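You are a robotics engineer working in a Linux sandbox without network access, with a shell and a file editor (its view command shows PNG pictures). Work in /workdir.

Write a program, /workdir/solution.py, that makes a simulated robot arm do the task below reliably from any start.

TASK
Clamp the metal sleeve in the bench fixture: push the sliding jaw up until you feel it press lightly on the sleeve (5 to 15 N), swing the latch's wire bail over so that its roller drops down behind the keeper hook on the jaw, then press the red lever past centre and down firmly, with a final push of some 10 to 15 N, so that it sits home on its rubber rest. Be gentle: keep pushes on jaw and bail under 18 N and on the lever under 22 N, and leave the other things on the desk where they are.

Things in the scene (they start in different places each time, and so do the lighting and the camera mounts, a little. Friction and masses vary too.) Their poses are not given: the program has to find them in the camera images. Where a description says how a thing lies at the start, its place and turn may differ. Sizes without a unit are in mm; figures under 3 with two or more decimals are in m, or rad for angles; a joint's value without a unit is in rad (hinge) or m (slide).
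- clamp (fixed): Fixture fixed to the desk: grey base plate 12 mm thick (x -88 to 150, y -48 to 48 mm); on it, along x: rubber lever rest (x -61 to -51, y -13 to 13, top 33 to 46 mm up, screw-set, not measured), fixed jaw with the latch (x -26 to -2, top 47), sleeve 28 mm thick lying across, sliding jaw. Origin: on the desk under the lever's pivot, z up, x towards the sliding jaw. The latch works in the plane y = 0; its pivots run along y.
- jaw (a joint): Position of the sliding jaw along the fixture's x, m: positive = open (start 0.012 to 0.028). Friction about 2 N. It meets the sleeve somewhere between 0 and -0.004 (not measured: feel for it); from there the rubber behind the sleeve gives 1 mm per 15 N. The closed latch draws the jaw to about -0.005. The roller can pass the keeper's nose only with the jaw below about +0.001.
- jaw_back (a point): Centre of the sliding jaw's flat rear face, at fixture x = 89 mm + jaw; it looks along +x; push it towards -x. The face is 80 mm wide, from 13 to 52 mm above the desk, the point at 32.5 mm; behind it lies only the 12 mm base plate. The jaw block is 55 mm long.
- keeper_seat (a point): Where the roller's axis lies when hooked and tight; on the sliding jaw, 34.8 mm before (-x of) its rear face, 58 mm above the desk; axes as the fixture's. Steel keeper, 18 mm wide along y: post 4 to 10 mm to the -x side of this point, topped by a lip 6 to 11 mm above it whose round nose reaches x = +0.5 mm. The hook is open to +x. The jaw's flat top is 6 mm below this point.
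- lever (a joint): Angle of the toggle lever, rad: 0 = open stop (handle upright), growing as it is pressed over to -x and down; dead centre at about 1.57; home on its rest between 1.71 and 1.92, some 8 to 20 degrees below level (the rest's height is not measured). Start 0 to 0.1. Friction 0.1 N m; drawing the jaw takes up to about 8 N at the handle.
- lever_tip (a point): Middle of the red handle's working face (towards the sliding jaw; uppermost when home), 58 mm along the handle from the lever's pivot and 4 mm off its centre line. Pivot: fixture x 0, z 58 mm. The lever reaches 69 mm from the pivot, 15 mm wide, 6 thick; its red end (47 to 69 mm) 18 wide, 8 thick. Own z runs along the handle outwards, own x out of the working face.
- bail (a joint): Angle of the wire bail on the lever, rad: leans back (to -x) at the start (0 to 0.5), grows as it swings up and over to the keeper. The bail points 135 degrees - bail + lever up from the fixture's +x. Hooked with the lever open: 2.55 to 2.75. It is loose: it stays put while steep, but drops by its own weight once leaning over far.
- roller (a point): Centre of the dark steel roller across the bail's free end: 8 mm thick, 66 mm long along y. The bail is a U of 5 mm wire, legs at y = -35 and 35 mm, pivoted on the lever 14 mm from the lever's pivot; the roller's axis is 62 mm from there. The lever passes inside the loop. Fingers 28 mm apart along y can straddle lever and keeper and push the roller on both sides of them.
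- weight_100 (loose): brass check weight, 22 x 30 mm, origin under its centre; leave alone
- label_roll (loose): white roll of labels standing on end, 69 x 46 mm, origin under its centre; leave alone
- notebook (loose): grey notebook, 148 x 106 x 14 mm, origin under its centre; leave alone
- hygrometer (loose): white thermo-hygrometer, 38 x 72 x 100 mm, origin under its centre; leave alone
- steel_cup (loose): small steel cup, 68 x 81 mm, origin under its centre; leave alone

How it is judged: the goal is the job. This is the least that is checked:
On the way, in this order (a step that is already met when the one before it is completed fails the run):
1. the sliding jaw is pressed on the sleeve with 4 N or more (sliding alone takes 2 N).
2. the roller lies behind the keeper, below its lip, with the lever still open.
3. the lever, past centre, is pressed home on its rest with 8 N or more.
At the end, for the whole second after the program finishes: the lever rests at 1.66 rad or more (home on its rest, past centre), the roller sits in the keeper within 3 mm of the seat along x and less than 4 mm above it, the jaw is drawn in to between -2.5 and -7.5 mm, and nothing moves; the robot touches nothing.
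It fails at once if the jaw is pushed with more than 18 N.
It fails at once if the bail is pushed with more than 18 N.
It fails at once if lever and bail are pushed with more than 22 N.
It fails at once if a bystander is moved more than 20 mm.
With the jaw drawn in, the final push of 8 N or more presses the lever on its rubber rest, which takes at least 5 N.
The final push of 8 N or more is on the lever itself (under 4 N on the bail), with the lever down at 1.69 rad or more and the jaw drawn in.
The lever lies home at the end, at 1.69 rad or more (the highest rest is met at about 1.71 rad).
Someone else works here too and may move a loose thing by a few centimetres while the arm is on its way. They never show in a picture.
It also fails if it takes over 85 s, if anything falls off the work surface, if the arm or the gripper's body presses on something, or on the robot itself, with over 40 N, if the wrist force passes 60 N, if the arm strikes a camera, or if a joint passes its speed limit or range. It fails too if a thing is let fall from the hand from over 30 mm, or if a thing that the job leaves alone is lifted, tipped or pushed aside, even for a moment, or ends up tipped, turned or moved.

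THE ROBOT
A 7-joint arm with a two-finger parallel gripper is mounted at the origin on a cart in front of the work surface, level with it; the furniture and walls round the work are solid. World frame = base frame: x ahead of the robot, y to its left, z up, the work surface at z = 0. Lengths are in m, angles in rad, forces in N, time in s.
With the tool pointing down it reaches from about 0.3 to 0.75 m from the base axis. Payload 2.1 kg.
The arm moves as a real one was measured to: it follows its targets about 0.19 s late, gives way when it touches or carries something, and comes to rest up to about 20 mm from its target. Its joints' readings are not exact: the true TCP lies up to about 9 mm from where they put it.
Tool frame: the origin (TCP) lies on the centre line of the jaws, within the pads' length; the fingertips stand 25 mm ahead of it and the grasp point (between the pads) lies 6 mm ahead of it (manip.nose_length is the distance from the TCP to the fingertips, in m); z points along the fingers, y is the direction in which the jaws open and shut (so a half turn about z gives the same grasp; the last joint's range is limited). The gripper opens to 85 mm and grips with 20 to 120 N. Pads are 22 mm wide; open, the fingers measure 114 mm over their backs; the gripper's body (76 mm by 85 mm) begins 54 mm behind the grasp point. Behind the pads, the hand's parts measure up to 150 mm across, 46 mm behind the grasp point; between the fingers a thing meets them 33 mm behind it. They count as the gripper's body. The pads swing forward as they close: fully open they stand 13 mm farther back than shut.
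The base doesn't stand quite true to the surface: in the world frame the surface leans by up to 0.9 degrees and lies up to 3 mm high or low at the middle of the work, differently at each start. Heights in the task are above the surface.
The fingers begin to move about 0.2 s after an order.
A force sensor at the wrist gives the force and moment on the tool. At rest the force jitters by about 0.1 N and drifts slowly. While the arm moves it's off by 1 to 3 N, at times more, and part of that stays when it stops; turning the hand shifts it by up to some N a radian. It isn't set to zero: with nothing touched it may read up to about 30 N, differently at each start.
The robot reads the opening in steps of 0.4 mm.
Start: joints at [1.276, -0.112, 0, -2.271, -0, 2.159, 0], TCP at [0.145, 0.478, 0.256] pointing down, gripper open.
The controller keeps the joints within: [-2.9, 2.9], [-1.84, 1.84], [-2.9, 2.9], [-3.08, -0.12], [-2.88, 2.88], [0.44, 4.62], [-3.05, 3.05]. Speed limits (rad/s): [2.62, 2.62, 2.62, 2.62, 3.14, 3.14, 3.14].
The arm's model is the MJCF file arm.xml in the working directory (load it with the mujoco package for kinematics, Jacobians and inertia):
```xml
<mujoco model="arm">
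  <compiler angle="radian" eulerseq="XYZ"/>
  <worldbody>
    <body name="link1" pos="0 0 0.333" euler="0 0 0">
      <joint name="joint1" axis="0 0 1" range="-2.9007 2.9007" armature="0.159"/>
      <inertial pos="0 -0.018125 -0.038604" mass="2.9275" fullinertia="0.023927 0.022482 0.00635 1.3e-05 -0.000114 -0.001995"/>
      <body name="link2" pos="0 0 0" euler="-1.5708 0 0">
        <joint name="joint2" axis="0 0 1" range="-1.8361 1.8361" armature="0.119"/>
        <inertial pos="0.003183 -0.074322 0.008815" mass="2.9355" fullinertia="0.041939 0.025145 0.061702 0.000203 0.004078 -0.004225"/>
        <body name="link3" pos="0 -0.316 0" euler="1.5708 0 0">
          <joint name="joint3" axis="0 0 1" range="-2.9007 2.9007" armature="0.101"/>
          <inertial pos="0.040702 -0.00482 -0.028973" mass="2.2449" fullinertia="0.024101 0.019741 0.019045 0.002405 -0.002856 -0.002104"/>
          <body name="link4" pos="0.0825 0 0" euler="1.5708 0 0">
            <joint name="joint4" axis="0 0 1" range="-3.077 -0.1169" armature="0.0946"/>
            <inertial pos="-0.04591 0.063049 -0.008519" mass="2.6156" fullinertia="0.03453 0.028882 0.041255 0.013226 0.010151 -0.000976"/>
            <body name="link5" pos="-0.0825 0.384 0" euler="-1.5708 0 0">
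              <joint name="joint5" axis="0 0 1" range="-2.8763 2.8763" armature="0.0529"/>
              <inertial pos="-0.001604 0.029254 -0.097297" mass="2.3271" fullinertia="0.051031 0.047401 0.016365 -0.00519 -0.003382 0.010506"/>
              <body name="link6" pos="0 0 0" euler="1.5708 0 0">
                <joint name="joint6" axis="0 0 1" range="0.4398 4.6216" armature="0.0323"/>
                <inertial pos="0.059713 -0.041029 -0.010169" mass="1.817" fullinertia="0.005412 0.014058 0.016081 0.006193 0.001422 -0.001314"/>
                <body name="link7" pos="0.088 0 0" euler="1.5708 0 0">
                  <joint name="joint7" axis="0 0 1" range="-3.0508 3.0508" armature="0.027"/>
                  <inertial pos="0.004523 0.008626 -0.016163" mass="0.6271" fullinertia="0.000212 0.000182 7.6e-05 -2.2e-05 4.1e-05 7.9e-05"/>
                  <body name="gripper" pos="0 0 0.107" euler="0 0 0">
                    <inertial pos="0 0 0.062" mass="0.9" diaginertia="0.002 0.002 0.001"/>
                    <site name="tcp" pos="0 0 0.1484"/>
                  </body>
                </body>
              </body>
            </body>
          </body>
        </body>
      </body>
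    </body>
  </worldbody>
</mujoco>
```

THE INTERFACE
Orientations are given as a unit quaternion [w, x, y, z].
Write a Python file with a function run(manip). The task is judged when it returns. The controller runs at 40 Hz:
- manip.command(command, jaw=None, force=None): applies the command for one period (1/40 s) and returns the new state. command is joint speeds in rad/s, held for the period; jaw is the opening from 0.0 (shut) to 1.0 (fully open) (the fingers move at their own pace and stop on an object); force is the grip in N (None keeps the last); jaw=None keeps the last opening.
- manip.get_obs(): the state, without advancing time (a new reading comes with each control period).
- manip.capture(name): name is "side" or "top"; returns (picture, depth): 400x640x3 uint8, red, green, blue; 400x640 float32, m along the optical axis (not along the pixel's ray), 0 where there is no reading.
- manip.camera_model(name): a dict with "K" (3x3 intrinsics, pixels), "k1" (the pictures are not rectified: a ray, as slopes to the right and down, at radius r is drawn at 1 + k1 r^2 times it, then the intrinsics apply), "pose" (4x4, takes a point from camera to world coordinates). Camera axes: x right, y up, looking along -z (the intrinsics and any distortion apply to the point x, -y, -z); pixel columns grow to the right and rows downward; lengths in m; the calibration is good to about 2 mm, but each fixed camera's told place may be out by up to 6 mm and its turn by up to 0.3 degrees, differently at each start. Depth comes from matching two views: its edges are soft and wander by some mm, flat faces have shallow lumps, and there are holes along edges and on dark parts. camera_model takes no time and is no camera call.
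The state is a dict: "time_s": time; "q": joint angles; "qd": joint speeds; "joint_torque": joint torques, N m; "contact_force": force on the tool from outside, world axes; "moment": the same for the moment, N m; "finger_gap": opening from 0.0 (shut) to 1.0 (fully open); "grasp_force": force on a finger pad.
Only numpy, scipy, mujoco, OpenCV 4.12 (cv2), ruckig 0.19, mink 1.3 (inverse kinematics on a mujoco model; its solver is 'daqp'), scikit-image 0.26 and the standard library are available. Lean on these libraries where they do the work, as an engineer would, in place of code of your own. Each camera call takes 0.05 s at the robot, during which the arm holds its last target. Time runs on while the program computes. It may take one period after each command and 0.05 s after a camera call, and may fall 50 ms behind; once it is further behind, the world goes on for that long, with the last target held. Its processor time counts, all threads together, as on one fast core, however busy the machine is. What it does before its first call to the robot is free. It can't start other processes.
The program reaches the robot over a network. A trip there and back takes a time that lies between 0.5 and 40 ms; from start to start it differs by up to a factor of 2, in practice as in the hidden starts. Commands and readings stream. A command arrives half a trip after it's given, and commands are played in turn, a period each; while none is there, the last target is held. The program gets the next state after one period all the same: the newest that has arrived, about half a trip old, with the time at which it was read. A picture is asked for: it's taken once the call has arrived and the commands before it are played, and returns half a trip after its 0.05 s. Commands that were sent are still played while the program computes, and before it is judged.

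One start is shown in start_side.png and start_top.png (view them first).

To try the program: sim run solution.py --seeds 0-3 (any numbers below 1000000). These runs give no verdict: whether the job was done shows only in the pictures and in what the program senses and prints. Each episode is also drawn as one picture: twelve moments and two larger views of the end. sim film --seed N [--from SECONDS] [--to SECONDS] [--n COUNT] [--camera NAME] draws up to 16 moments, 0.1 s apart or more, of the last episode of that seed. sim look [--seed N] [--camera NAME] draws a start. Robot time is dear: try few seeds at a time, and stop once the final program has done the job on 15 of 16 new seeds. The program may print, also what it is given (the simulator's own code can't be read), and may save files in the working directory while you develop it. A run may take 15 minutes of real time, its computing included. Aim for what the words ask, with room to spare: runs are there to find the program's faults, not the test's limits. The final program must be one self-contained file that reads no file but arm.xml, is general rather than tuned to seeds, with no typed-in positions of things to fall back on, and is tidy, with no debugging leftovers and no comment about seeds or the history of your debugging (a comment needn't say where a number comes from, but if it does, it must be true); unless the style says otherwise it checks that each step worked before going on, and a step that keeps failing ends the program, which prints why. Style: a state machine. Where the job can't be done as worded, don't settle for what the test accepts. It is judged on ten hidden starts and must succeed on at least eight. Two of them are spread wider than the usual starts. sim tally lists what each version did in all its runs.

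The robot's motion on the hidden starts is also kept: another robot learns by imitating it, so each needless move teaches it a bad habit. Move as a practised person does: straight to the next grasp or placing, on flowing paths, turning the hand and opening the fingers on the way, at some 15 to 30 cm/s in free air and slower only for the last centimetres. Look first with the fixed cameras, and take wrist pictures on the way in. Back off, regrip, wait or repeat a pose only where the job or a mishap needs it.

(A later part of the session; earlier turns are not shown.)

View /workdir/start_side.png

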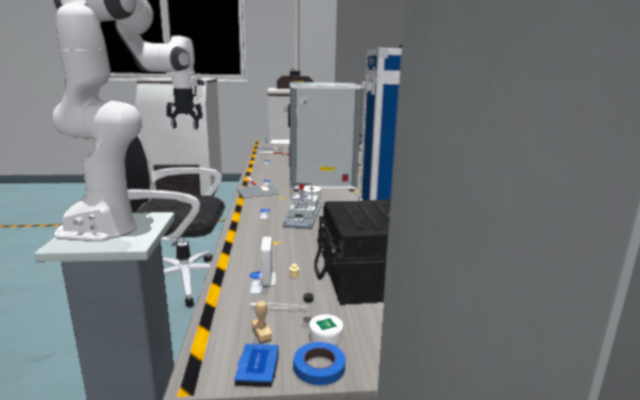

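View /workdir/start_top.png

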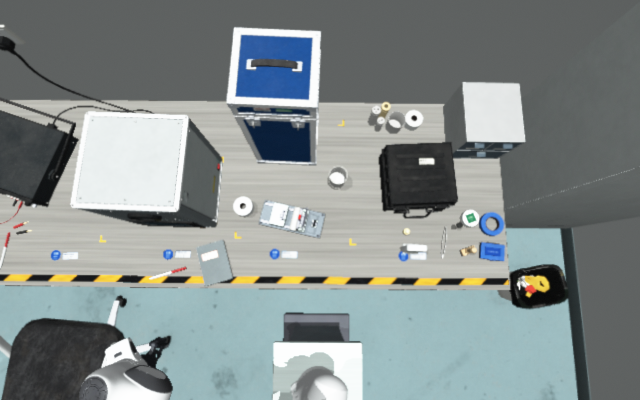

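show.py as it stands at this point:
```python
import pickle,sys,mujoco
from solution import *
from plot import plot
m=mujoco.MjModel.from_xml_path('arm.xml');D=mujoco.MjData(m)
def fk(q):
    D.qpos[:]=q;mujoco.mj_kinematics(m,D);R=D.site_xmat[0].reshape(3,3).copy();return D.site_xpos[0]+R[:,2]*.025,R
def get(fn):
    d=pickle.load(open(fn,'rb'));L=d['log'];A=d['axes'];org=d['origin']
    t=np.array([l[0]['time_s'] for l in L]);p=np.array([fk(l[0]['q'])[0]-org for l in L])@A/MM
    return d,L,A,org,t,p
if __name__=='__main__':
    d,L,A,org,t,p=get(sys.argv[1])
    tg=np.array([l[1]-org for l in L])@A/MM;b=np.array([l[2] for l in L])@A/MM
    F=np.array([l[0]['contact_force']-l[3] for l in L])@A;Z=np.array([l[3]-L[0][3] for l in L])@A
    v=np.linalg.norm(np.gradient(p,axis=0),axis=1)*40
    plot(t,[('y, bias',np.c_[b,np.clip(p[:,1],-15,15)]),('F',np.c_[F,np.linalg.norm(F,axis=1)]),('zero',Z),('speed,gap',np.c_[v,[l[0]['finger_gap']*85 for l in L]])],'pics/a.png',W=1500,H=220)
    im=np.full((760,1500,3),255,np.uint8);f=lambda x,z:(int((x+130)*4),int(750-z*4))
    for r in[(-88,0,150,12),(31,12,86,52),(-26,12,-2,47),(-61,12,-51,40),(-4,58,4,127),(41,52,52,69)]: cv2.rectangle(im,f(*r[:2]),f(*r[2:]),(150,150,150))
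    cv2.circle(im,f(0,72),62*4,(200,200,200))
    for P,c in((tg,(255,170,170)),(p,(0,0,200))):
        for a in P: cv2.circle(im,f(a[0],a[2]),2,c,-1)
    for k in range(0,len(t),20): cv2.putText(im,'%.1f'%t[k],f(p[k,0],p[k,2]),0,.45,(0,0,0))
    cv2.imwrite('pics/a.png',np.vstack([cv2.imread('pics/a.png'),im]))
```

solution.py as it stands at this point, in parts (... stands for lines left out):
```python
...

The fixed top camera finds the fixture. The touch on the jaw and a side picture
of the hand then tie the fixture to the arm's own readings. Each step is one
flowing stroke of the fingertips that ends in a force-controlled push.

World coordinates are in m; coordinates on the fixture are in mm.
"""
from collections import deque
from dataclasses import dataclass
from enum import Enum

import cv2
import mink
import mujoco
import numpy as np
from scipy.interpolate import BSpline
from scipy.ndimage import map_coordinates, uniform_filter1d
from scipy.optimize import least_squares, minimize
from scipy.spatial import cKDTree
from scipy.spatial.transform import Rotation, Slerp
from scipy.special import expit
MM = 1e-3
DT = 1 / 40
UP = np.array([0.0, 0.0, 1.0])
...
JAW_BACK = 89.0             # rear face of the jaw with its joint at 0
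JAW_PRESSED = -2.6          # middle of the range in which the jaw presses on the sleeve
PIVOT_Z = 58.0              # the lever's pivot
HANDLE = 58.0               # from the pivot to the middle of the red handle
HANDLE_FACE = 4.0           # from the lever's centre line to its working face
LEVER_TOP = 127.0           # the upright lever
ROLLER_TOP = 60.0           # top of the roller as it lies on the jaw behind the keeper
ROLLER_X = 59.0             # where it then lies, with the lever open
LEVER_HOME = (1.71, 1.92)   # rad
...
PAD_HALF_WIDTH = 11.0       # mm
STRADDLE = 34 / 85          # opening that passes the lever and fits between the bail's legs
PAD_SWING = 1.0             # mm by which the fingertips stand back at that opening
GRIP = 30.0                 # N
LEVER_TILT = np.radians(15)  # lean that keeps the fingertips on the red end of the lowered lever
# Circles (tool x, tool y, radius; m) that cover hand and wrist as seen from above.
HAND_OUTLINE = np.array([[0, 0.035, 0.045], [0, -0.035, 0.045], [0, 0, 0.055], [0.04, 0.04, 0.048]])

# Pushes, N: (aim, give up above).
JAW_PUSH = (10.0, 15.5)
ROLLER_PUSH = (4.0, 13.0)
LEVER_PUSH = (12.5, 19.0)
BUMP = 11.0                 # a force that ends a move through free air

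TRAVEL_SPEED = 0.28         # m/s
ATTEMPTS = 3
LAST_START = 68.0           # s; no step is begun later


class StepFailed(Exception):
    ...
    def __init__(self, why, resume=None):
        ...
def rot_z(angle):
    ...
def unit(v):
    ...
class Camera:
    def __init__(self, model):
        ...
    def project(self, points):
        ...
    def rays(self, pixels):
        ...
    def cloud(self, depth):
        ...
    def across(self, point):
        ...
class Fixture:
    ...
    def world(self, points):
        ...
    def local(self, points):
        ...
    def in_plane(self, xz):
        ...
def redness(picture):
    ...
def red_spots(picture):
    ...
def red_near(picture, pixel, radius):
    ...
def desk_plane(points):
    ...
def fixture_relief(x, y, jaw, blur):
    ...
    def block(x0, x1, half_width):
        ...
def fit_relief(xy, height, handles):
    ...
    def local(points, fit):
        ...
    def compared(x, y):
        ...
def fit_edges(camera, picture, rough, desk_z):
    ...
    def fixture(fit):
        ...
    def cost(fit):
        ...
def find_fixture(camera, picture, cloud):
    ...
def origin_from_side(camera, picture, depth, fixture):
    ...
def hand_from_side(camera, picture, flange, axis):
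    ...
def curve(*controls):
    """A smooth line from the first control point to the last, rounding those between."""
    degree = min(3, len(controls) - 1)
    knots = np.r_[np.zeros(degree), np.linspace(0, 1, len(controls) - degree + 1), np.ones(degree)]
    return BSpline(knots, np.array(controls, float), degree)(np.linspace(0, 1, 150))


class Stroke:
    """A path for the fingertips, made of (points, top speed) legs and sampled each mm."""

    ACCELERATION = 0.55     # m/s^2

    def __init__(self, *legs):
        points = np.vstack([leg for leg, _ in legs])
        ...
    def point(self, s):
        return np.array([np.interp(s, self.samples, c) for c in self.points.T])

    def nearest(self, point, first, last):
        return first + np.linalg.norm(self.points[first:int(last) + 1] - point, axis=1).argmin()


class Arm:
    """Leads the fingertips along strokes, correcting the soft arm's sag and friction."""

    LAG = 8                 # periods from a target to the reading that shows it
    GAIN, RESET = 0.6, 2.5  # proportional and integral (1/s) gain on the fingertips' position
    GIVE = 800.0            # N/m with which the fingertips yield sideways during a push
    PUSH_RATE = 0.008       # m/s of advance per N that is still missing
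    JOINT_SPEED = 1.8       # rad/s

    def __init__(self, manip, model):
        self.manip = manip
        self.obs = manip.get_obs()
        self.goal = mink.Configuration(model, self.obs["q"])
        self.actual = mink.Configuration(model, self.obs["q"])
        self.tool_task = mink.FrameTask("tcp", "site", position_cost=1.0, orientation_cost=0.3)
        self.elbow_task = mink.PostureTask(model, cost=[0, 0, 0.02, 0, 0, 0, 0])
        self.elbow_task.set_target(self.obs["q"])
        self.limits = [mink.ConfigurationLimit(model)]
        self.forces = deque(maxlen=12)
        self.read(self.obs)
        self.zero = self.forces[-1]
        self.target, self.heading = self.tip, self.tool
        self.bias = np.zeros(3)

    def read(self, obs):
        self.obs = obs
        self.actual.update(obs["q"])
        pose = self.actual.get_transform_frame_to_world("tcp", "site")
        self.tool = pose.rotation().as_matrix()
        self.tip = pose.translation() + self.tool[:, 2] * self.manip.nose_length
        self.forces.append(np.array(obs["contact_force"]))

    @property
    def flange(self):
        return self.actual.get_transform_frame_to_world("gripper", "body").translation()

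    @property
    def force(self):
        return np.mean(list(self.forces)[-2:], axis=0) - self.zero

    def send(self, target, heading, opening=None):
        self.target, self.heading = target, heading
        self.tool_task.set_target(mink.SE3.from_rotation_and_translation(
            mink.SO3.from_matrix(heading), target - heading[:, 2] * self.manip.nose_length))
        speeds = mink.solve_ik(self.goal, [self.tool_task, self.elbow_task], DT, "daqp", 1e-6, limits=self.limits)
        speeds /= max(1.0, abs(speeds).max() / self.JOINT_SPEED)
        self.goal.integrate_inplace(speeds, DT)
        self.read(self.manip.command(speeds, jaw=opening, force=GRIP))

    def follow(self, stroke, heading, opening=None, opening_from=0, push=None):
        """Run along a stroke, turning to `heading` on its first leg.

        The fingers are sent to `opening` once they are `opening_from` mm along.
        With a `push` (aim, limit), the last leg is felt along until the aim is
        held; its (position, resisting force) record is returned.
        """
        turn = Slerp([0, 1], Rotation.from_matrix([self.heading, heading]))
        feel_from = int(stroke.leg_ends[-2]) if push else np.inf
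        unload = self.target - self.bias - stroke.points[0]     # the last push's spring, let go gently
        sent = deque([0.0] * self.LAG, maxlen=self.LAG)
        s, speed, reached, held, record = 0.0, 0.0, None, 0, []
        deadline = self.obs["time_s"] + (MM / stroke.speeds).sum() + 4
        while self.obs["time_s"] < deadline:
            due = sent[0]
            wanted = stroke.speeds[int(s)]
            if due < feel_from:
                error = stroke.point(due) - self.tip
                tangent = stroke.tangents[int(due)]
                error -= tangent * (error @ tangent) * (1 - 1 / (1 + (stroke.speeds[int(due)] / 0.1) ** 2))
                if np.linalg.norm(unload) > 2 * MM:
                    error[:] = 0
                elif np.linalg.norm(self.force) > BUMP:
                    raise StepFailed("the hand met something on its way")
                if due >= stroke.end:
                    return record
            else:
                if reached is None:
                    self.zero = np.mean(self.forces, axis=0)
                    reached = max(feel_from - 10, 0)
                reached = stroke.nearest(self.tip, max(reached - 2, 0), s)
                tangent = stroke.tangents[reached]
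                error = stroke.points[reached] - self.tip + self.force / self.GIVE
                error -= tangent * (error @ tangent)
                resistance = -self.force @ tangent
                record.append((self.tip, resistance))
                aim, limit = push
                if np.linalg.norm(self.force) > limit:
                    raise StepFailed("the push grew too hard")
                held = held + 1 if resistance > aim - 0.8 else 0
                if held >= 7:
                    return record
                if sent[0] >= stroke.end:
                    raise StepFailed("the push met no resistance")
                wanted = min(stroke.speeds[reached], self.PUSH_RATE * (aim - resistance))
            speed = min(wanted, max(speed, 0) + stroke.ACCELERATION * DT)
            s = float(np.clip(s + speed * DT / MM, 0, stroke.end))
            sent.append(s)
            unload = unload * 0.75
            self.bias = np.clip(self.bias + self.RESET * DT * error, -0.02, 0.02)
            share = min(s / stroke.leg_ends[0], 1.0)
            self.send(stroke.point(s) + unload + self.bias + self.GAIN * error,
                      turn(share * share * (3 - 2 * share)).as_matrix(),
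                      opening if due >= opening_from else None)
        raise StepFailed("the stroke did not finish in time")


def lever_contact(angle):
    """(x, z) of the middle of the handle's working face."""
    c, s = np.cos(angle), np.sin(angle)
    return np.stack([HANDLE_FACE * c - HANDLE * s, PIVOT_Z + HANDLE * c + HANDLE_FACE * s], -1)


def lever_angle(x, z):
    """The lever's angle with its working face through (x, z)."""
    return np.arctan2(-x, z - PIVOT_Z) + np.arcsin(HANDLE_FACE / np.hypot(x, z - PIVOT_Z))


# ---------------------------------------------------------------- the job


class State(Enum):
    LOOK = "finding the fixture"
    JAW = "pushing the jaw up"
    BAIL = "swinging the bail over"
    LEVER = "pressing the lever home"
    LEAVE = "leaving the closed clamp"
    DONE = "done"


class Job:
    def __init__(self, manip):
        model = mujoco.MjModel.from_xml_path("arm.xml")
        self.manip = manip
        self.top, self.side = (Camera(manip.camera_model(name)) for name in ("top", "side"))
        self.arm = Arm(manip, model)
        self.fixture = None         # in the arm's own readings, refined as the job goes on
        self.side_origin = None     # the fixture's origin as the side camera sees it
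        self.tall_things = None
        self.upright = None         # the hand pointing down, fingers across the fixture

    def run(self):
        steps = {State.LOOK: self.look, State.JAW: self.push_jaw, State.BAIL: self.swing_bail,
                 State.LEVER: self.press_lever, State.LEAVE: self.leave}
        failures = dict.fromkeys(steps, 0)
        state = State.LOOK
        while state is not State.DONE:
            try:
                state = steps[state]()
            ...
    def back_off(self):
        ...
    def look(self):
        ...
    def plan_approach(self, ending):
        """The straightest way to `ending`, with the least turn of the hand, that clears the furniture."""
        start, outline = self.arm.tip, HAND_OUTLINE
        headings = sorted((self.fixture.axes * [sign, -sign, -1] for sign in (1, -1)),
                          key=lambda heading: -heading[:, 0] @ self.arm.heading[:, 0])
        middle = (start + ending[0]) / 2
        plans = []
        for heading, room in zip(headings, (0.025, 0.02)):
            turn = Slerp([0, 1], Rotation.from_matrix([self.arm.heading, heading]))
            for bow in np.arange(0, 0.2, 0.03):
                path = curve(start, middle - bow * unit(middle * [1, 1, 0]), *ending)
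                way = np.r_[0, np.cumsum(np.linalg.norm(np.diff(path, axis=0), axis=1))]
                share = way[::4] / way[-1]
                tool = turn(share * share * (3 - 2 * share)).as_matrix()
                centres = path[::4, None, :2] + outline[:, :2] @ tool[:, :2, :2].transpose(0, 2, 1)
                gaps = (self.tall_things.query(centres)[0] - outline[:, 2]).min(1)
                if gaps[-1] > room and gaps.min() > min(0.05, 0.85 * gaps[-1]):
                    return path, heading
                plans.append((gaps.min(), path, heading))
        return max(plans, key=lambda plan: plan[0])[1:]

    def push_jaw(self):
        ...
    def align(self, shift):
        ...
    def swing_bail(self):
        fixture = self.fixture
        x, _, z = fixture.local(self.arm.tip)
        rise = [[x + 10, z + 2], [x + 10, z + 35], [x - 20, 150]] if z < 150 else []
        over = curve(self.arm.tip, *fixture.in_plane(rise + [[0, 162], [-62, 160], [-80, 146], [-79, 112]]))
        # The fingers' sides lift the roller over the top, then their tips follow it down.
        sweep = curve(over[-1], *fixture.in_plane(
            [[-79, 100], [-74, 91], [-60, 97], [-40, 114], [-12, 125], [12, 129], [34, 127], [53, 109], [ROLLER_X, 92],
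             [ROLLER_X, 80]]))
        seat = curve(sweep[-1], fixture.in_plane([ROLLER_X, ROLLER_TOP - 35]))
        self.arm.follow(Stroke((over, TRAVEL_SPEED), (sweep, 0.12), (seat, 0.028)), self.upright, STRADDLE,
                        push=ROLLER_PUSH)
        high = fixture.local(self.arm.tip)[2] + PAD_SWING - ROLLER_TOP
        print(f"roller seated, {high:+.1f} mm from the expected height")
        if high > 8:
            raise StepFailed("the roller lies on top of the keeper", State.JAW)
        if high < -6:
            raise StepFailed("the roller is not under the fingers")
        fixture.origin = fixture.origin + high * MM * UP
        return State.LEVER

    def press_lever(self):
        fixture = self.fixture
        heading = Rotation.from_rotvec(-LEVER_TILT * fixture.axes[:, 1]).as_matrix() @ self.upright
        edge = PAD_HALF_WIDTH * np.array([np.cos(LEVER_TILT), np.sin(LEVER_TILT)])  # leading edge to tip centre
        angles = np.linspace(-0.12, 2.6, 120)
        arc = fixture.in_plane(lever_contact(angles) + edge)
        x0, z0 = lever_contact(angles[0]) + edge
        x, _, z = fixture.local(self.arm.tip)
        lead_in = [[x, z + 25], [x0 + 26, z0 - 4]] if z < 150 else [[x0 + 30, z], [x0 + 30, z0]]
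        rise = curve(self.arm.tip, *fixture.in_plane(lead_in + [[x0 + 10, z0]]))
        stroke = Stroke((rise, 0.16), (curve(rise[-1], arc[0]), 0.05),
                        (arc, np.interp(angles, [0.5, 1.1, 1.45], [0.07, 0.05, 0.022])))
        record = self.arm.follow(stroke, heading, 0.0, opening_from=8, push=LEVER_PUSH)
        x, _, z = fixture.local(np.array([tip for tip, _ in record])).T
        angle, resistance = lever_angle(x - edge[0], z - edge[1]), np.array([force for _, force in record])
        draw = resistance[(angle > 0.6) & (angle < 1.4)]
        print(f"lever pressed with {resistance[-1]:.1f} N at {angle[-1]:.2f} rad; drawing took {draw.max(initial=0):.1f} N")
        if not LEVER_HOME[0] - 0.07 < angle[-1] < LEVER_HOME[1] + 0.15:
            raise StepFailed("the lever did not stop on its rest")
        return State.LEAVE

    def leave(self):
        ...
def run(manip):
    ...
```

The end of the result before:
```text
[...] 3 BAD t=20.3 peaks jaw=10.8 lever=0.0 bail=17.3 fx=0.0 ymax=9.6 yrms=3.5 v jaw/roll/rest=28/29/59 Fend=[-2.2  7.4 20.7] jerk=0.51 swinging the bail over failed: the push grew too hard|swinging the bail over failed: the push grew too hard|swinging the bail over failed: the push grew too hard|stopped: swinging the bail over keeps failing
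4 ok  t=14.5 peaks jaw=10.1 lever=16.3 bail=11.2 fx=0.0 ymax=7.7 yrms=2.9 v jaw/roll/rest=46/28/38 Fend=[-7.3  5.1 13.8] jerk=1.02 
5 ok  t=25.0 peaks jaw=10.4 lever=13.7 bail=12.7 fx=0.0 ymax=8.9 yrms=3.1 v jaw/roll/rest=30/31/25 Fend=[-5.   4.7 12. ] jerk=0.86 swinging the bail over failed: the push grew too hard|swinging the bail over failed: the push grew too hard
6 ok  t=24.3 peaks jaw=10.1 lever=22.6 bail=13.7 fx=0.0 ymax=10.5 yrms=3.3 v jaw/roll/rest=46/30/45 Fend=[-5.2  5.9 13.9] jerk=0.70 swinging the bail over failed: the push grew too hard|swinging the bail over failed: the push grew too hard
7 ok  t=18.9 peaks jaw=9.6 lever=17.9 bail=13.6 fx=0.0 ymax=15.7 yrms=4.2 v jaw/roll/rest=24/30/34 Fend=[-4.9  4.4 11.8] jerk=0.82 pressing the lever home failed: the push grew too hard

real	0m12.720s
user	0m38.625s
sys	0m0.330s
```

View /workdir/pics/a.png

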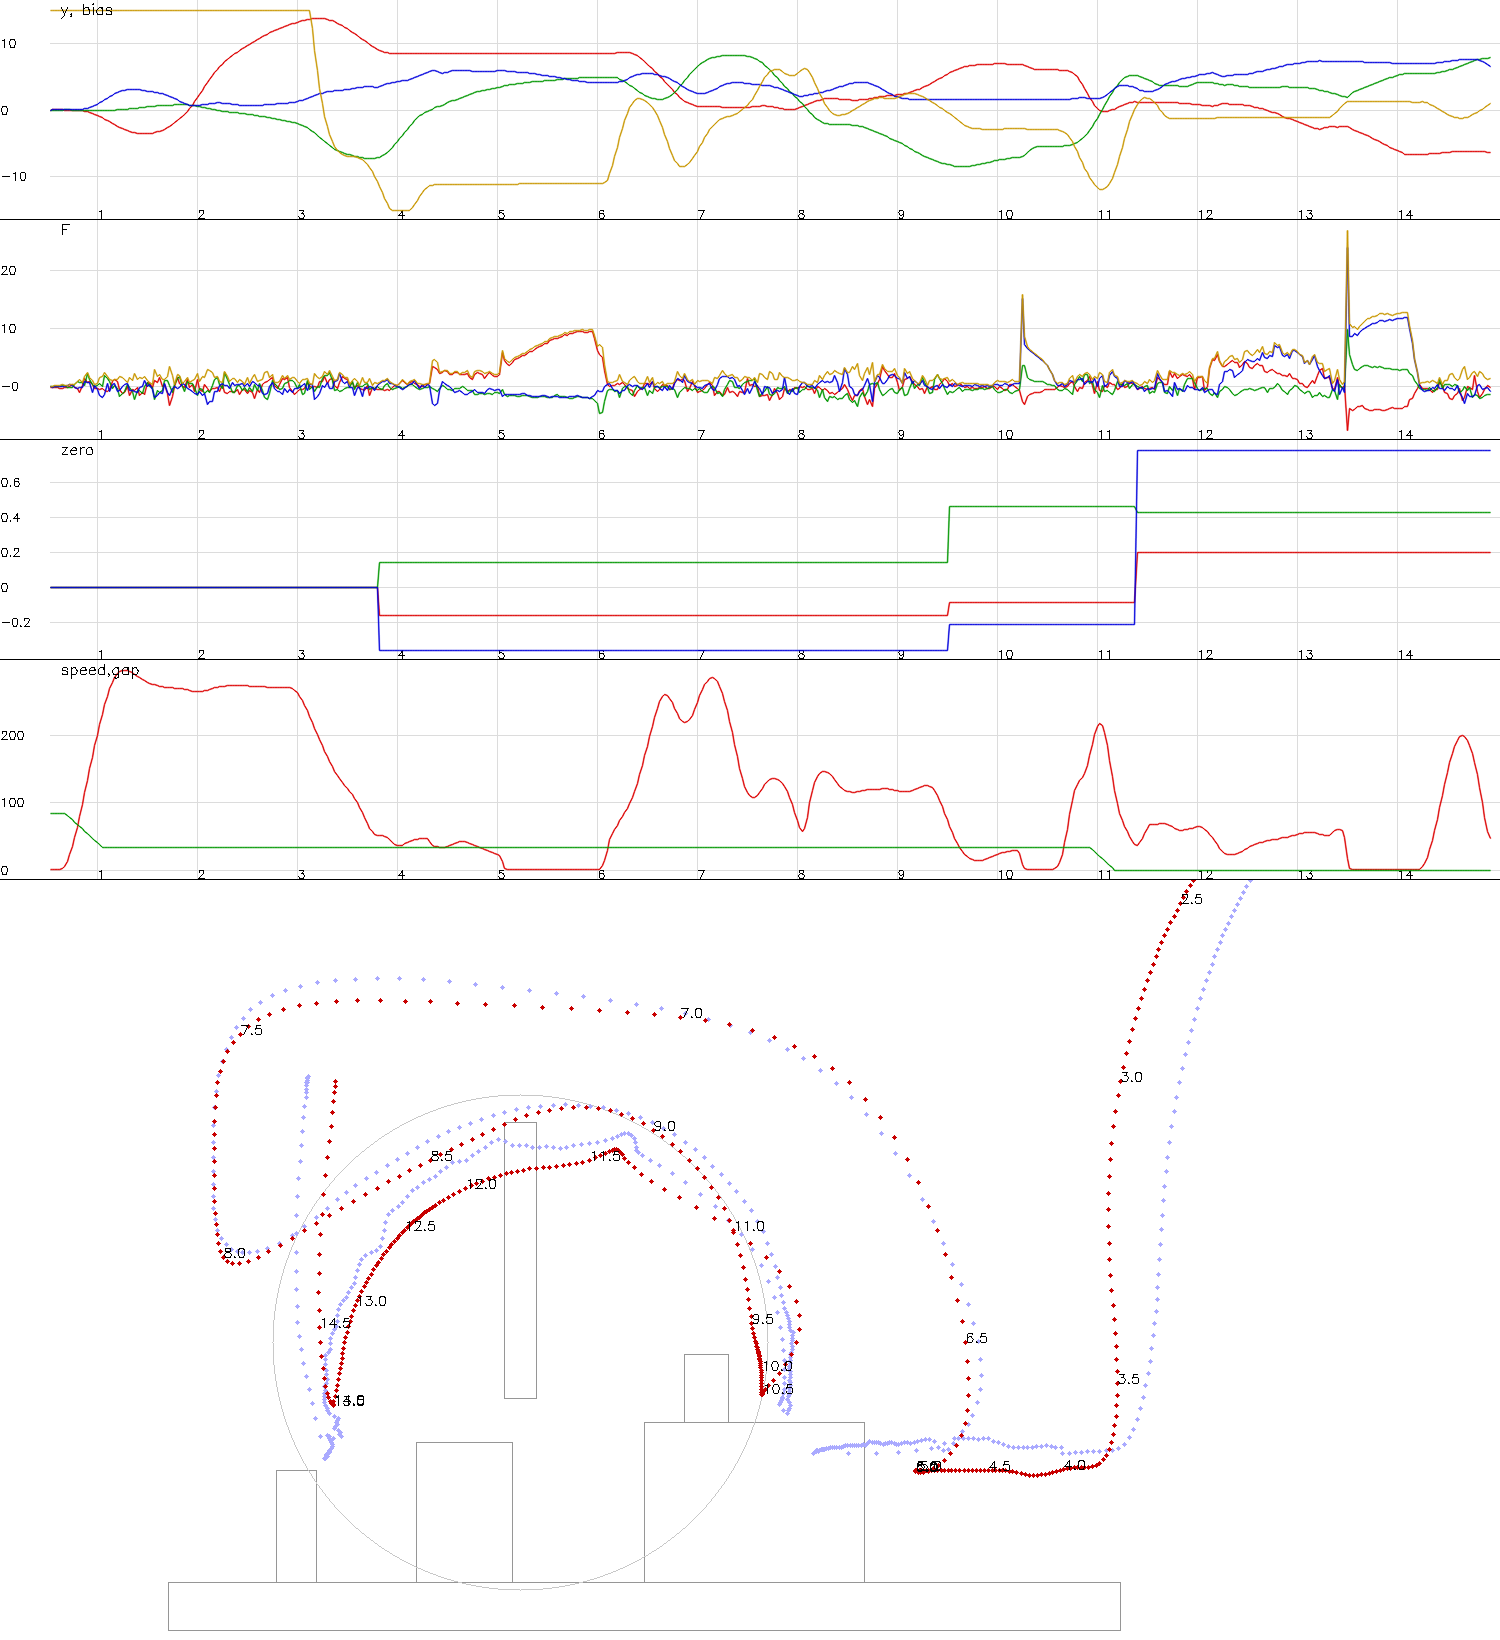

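```bash
cd /workdir; python - <<'E'
s=open('solution.py').read()
a=s.index('class Arm:');b=s.index('def lever_contact')
s=s[:a]+'''class Arm:
    """Leads the fingertips along strokes and pushes with them.

    The arm hangs on its targets as on springs. Friction, uneven damping and
    the wanted push are fed forward through those springs; a PI loop on the
    fingertips' position takes up the rest.
    """

    # Fitted to the arm's reported joint torques.
    JOINT_STIFFNESS = np.diag([41.0, 30, 51, 26, 35, 25, 10])
    JOINT_DAMPING = np.diag([5.7, 7.3, 6.0, 6.4, 3.5, 2.5, 1.3])
    FLANGE_STIFFNESS = np.diag([400.0] * 3 + [15.0] * 3)
    FLANGE_DAMPING = np.diag([35.0] * 3 + [1.85] * 3)
    FRICTION = np.array([0.7, 0.9, 0.7, 1.0, 0.8, 0.6, 0.34])

    LAG = 8                 # periods from a target to the reading that shows it
    SPRING_LAG = 0.14       # s of that lag that is left to the damping
    GAIN, RESET = 0.6, 2.0  # proportional and integral (1/s) gain on the fingertips' position
    GIVE = 800.0            # N/m with which the fingertips yield sideways during a push
    LOAD_RESET = 2.2        # N/s of push added per mm that the fingertips are held back
    LOAD_RATE = 3.5         # N/s of push added per N that is still missing
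    MOST_BEHIND = 7.0       # mm held back at which a stroke waits for the fingertips
    JOINT_SPEED = 1.8       # rad/s

    def __init__(self, manip, model):
        self.manip = manip
        self.obs = manip.get_obs()
        self.sent = np.array(self.obs["q"])
        self.goal = mink.Configuration(model, self.sent)
        self.actual = mink.Configuration(model, self.sent)
        self.tool_task = mink.FrameTask("tcp", "site", position_cost=1.0, orientation_cost=0.3)
        self.elbow_task = mink.PostureTask(model, cost=[0, 0, 0.02, 0, 0, 0, 0])
        self.elbow_task.set_target(self.sent)
        self.limits = [mink.ConfigurationLimit(model, min_distance_from_limits=0.1)]
        self.forces = deque(maxlen=12)
        self.read(self.obs)
        self.zero = self.forces[-1]
        self.target, self.heading = self.tip, self.tool
        self.bias, self.load = np.zeros(3), np.zeros(3)
        self.rates, self.drag = np.zeros(7), np.zeros(7)

    def read(self, obs):
        self.obs = obs
        self.actual.update(obs["q"])
        pose = self.actual.get_transform_frame_to_world("tcp", "site")
        self.tool = pose.rotation().as_matrix()
        self.tip = pose.translation() + self.tool[:, 2] * self.manip.nose_length
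        self.forces.append(np.array(obs["contact_force"]))

    @property
    def flange(self):
        return self.actual.get_transform_frame_to_world("gripper", "body").translation()

    @property
    def force(self):
        return np.median(list(self.forces)[-3:], axis=0) - self.zero

    def jacobian(self, point):
        model, result = self.actual.model, np.zeros((6, 7))
        mujoco.mj_jac(model, self.actual.data, result[:3], result[3:], point, model.body("gripper").id)
        return result

    def send(self, target, heading, load, opening):
        """One period towards a fingertip pose, pushing with the force `load`."""
        self.target, self.heading, self.load = target, heading, load
        self.tool_task.set_target(mink.SE3.from_rotation_and_translation(
            mink.SO3.from_matrix(heading), target - heading[:, 2] * self.manip.nose_length))
        rates = mink.solve_ik(self.goal, [self.tool_task, self.elbow_task], DT, "daqp", 1e-6, limits=self.limits)
        self.goal.integrate_inplace(rates, DT)
        self.rates += 0.35 * (rates - self.rates)

        flange = self.jacobian(self.flange)
        stiffness = self.JOINT_STIFFNESS + flange.T @ self.FLANGE_STIFFNESS @ flange
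        damping = self.JOINT_DAMPING + flange.T @ self.FLANGE_DAMPING @ flange
        drag = (damping - self.SPRING_LAG * stiffness) @ self.rates + 0.9 * self.FRICTION * np.tanh(self.rates / 0.02)
        self.drag += 0.35 * (drag - self.drag)
        torque = self.drag + self.jacobian(self.tip)[:3].T @ load
        speeds = (self.goal.q + np.linalg.solve(stiffness, torque) - self.sent) / DT
        speeds /= max(1.0, abs(speeds).max() / self.JOINT_SPEED)
        self.sent = self.sent + speeds * DT
        self.read(self.manip.command(speeds, jaw=opening, force=GRIP))

    def follow(self, stroke, heading, opening=None, opening_from=0, push=None):
        """Run along a stroke, turning to `heading` on its first leg.

        The fingers are sent to `opening` once they are `opening_from` mm along.
        With a `push`, the last leg is felt along until the push's aim is held;
        the fingertips' positions and the resisting forces on it are returned.
        """
        turn = Slerp([0, 1], Rotation.from_matrix([self.heading, heading]))
        feel_from = int(stroke.leg_ends[-2]) if push else np.inf
        old_lead, old_load = self.target - self.bias - stroke.points[0], self.load
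        ordered = deque([0.0] * self.LAG, maxlen=self.LAG)      # mm along the stroke
        speed, load, held, reached = 0.0, 0.0, 0, None
        tips, resistances = [], []
        for tick in range(int(((MM / stroke.speeds).sum() + 4) / DT)):
            due, wanted = ordered[0], stroke.speeds[int(ordered[-1])]
            left_over = expit(3.5 - 0.8 * tick)     # what remains of the push before this stroke
            if due < feel_from:
                if due >= stroke.end:
                    return None
                if tick > 2 * self.LAG and np.linalg.norm(self.force) > BUMP:
                    raise StepFailed("the hand met something on its way")
                tangent = stroke.tangents[int(due)]
                error = (stroke.point(due) - self.tip) * min(tick / self.LAG, 1)
                error -= tangent * (error @ tangent) / (1 + (0.1 / stroke.speeds[int(due)]) ** 2)
                steer = error
            else:
                if reached is None:
                    self.zero = np.mean(self.forces, axis=0)
                    reached = feel_from - 10
                reached = stroke.nearest(self.tip, max(reached - 2, 0), ordered[-1])
                tangent = stroke.tangents[reached]
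                error = stroke.points[reached] - self.tip
                behind = due - reached + error @ tangent / MM
                error += self.force / self.GIVE
                error -= tangent * (error @ tangent)
                steer = error + tangent * min(behind, self.MOST_BEHIND) * MM
                resistance = -self.force @ tangent
                tips.append(self.tip)
                resistances.append(resistance)
                held = held + 1 if resistance > push.aim - 0.8 else 0
                if held >= push.periods:
                    return np.array(tips), np.array(resistances)
                if np.linalg.norm(self.force) > push.limit:
                    raise StepFailed("the push grew too hard")
                if due >= stroke.end:
                    raise StepFailed("the push met no resistance")
                missing = push.aim - resistance
                load += DT * min(self.LOAD_RESET * behind, self.LOAD_RATE * missing)
                wanted *= np.clip(min((self.MOST_BEHIND - behind) / 4, (missing - 2) / 3), 0, 1)
            speed = min(wanted, speed + stroke.ACCELERATION * DT)
            ordered.append(min(ordered[-1] + speed * DT / MM, stroke.end))
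            self.bias = np.clip(self.bias + self.RESET * DT * error, -0.02, 0.02)
            self.send(stroke.point(ordered[-1]) + left_over * old_lead + self.bias + self.GAIN * steer,
                      turn(ease(ordered[-1] / stroke.leg_ends[0])).as_matrix(),
                      load * tangent + left_over * old_load,
                      opening if due >= opening_from else None)
        raise StepFailed("the stroke did not finish in time")


'''+s[b:]
s=s.replace('''class Stroke:''','''def ease(share):
    share = np.clip(share, 0, 1)
    return share * share * (3 - 2 * share)


class Stroke:''')
s=s.replace('''                share = way[::4] / way[-1]
                tool = turn(share * share * (3 - 2 * share)).as_matrix()
''','''                tool = turn(ease(way[::4] / way[-1])).as_matrix()
''')
s=s.replace('''# Pushes, N: (aim, give up above).
JAW_PUSH = (10.0, 15.5)
ROLLER_PUSH = (4.0, 13.0)
LEVER_PUSH = (12.5, 19.0)
''','''# Pushes: the force to reach (N), the periods to hold it for, and the force to give up at (N).
Push = namedtuple("Push", "aim periods limit")
JAW_PUSH = Push(10.0, 5, 15.5)
ROLLER_PUSH = Push(4.0, 3, 13.0)
LEVER_PUSH = Push(12.5, 10, 19.0)
''').replace("import deque","import deque, namedtuple")
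s=s.replace("(seat, 0.028))","(seat, 0.014))").replace('''[ROLLER_X, 92],
             [ROLLER_X, 80]]))''','''[ROLLER_X, 92],
             [ROLLER_X, ROLLER_TOP + 10]]))''')
s=s.replace("[0.07, 0.05, 0.022]","[0.06, 0.04, 0.016]")
s=s.replace("record = self.arm.follow(stroke, heading","tips, resistance = self.arm.follow(stroke, heading").replace("fixture.local(np.array([tip for tip, _ in record])).T","fixture.local(tips).T").replace("angle, resistance = lever_angle(x - edge[0], z - edge[1]), np.array([force for _, force in record])","angle = lever_angle(x - edge[0], z - edge[1])")
open('solution.py','w').write(s)
E
export OMP_NUM_THREADS=1 OPENBLAS_NUM_THREADS=1; python mock.py 0 12; python show.py data/m0.pkl
```

View /workdir/pics/a.png

```text
0 ok  t=15.9 peaks jaw=10.4 lever=16.2 bail=9.5 fx=0.0 ymax=3.7 yrms=0.9 v jaw/roll/rest=20/25/16 Fend=[-2.2  2.4 15.9] jerk=0.90 
1 ok  t=15.9 peaks jaw=11.4 lever=12.9 bail=8.3 fx=0.0 ymax=3.6 yrms=1.1 v jaw/roll/rest=31/16/12 Fend=[-3.1  0.1 12.6] jerk=1.26 
2 ok  t=15.9 peaks jaw=10.6 lever=15.6 bail=6.0 fx=0.0 ymax=4.9 yrms=1.2 v jaw/roll/rest=15/19/11 Fend=[-4.6  7.2 13.1] jerk=1.22 
3 ok  t=16.3 peaks jaw=13.1 lever=13.0 bail=4.7 fx=0.0 ymax=2.7 yrms=1.0 v jaw/roll/rest=16/7/16 Fend=[-3.1 -0.  12.7] jerk=1.11 
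4 ok  t=16.0 peaks jaw=10.3 lever=12.1 bail=10.4 fx=0.0 ymax=2.9 yrms=0.8 v jaw/roll/rest=28/30/19 Fend=[-4.2  3.  11.1] jerk=1.02 
5 ok  t=16.6 peaks jaw=10.3 lever=13.2 bail=4.5 fx=0.0 ymax=4.7 yrms=1.3 v jaw/roll/rest=21/8/19 Fend=[-3.1 -0.  11.5] jerk=1.25 
6 ok  t=15.9 peaks jaw=10.9 lever=11.9 bail=7.4 fx=0.0 ymax=3.2 yrms=1.0 v jaw/roll/rest=28/21/13 Fend=[-2.3  0.1 11.7] jerk=0.96 
7 ok  t=15.4 peaks jaw=10.5 lever=14.1 bail=7.5 fx=0.0 ymax=4.0 yrms=1.0 v jaw/roll/rest=19/23/8 Fend=[-4.6  5.6 12.3] jerk=1.09 
8 ok  t=15.9 peaks jaw=10.3 lever=12.6 bail=4.8 fx=0.0 ymax=2.8 yrms=1.2 v jaw/roll/rest=16/7/13 Fend=[-3.  -0.  12.4] jerk=0.82 
9 ok  t=16.3 peaks jaw=11.8 lever=14.0 bail=7.6 fx=0.0 ymax=5.4 yrms=1.3 v jaw/roll/rest=27/19/17 Fend=[-1.1  3.9 13.4] jerk=0.83 
10 ok  t=17.4 peaks jaw=10.3 lever=12.0 bail=7.1 fx=0.0 ymax=4.4 yrms=1.1 v jaw/roll/rest=13/4/17 Fend=[-3.1 -0.  11.6] jerk=0.84 
11 ok  t=16.0 peaks jaw=11.0 lever=18.3 bail=7.6 fx=0.0 ymax=3.9 yrms=1.1 v jaw/roll/rest=15/21/15 Fend=[-4.5  3.5 13.4] jerk=1.25
```

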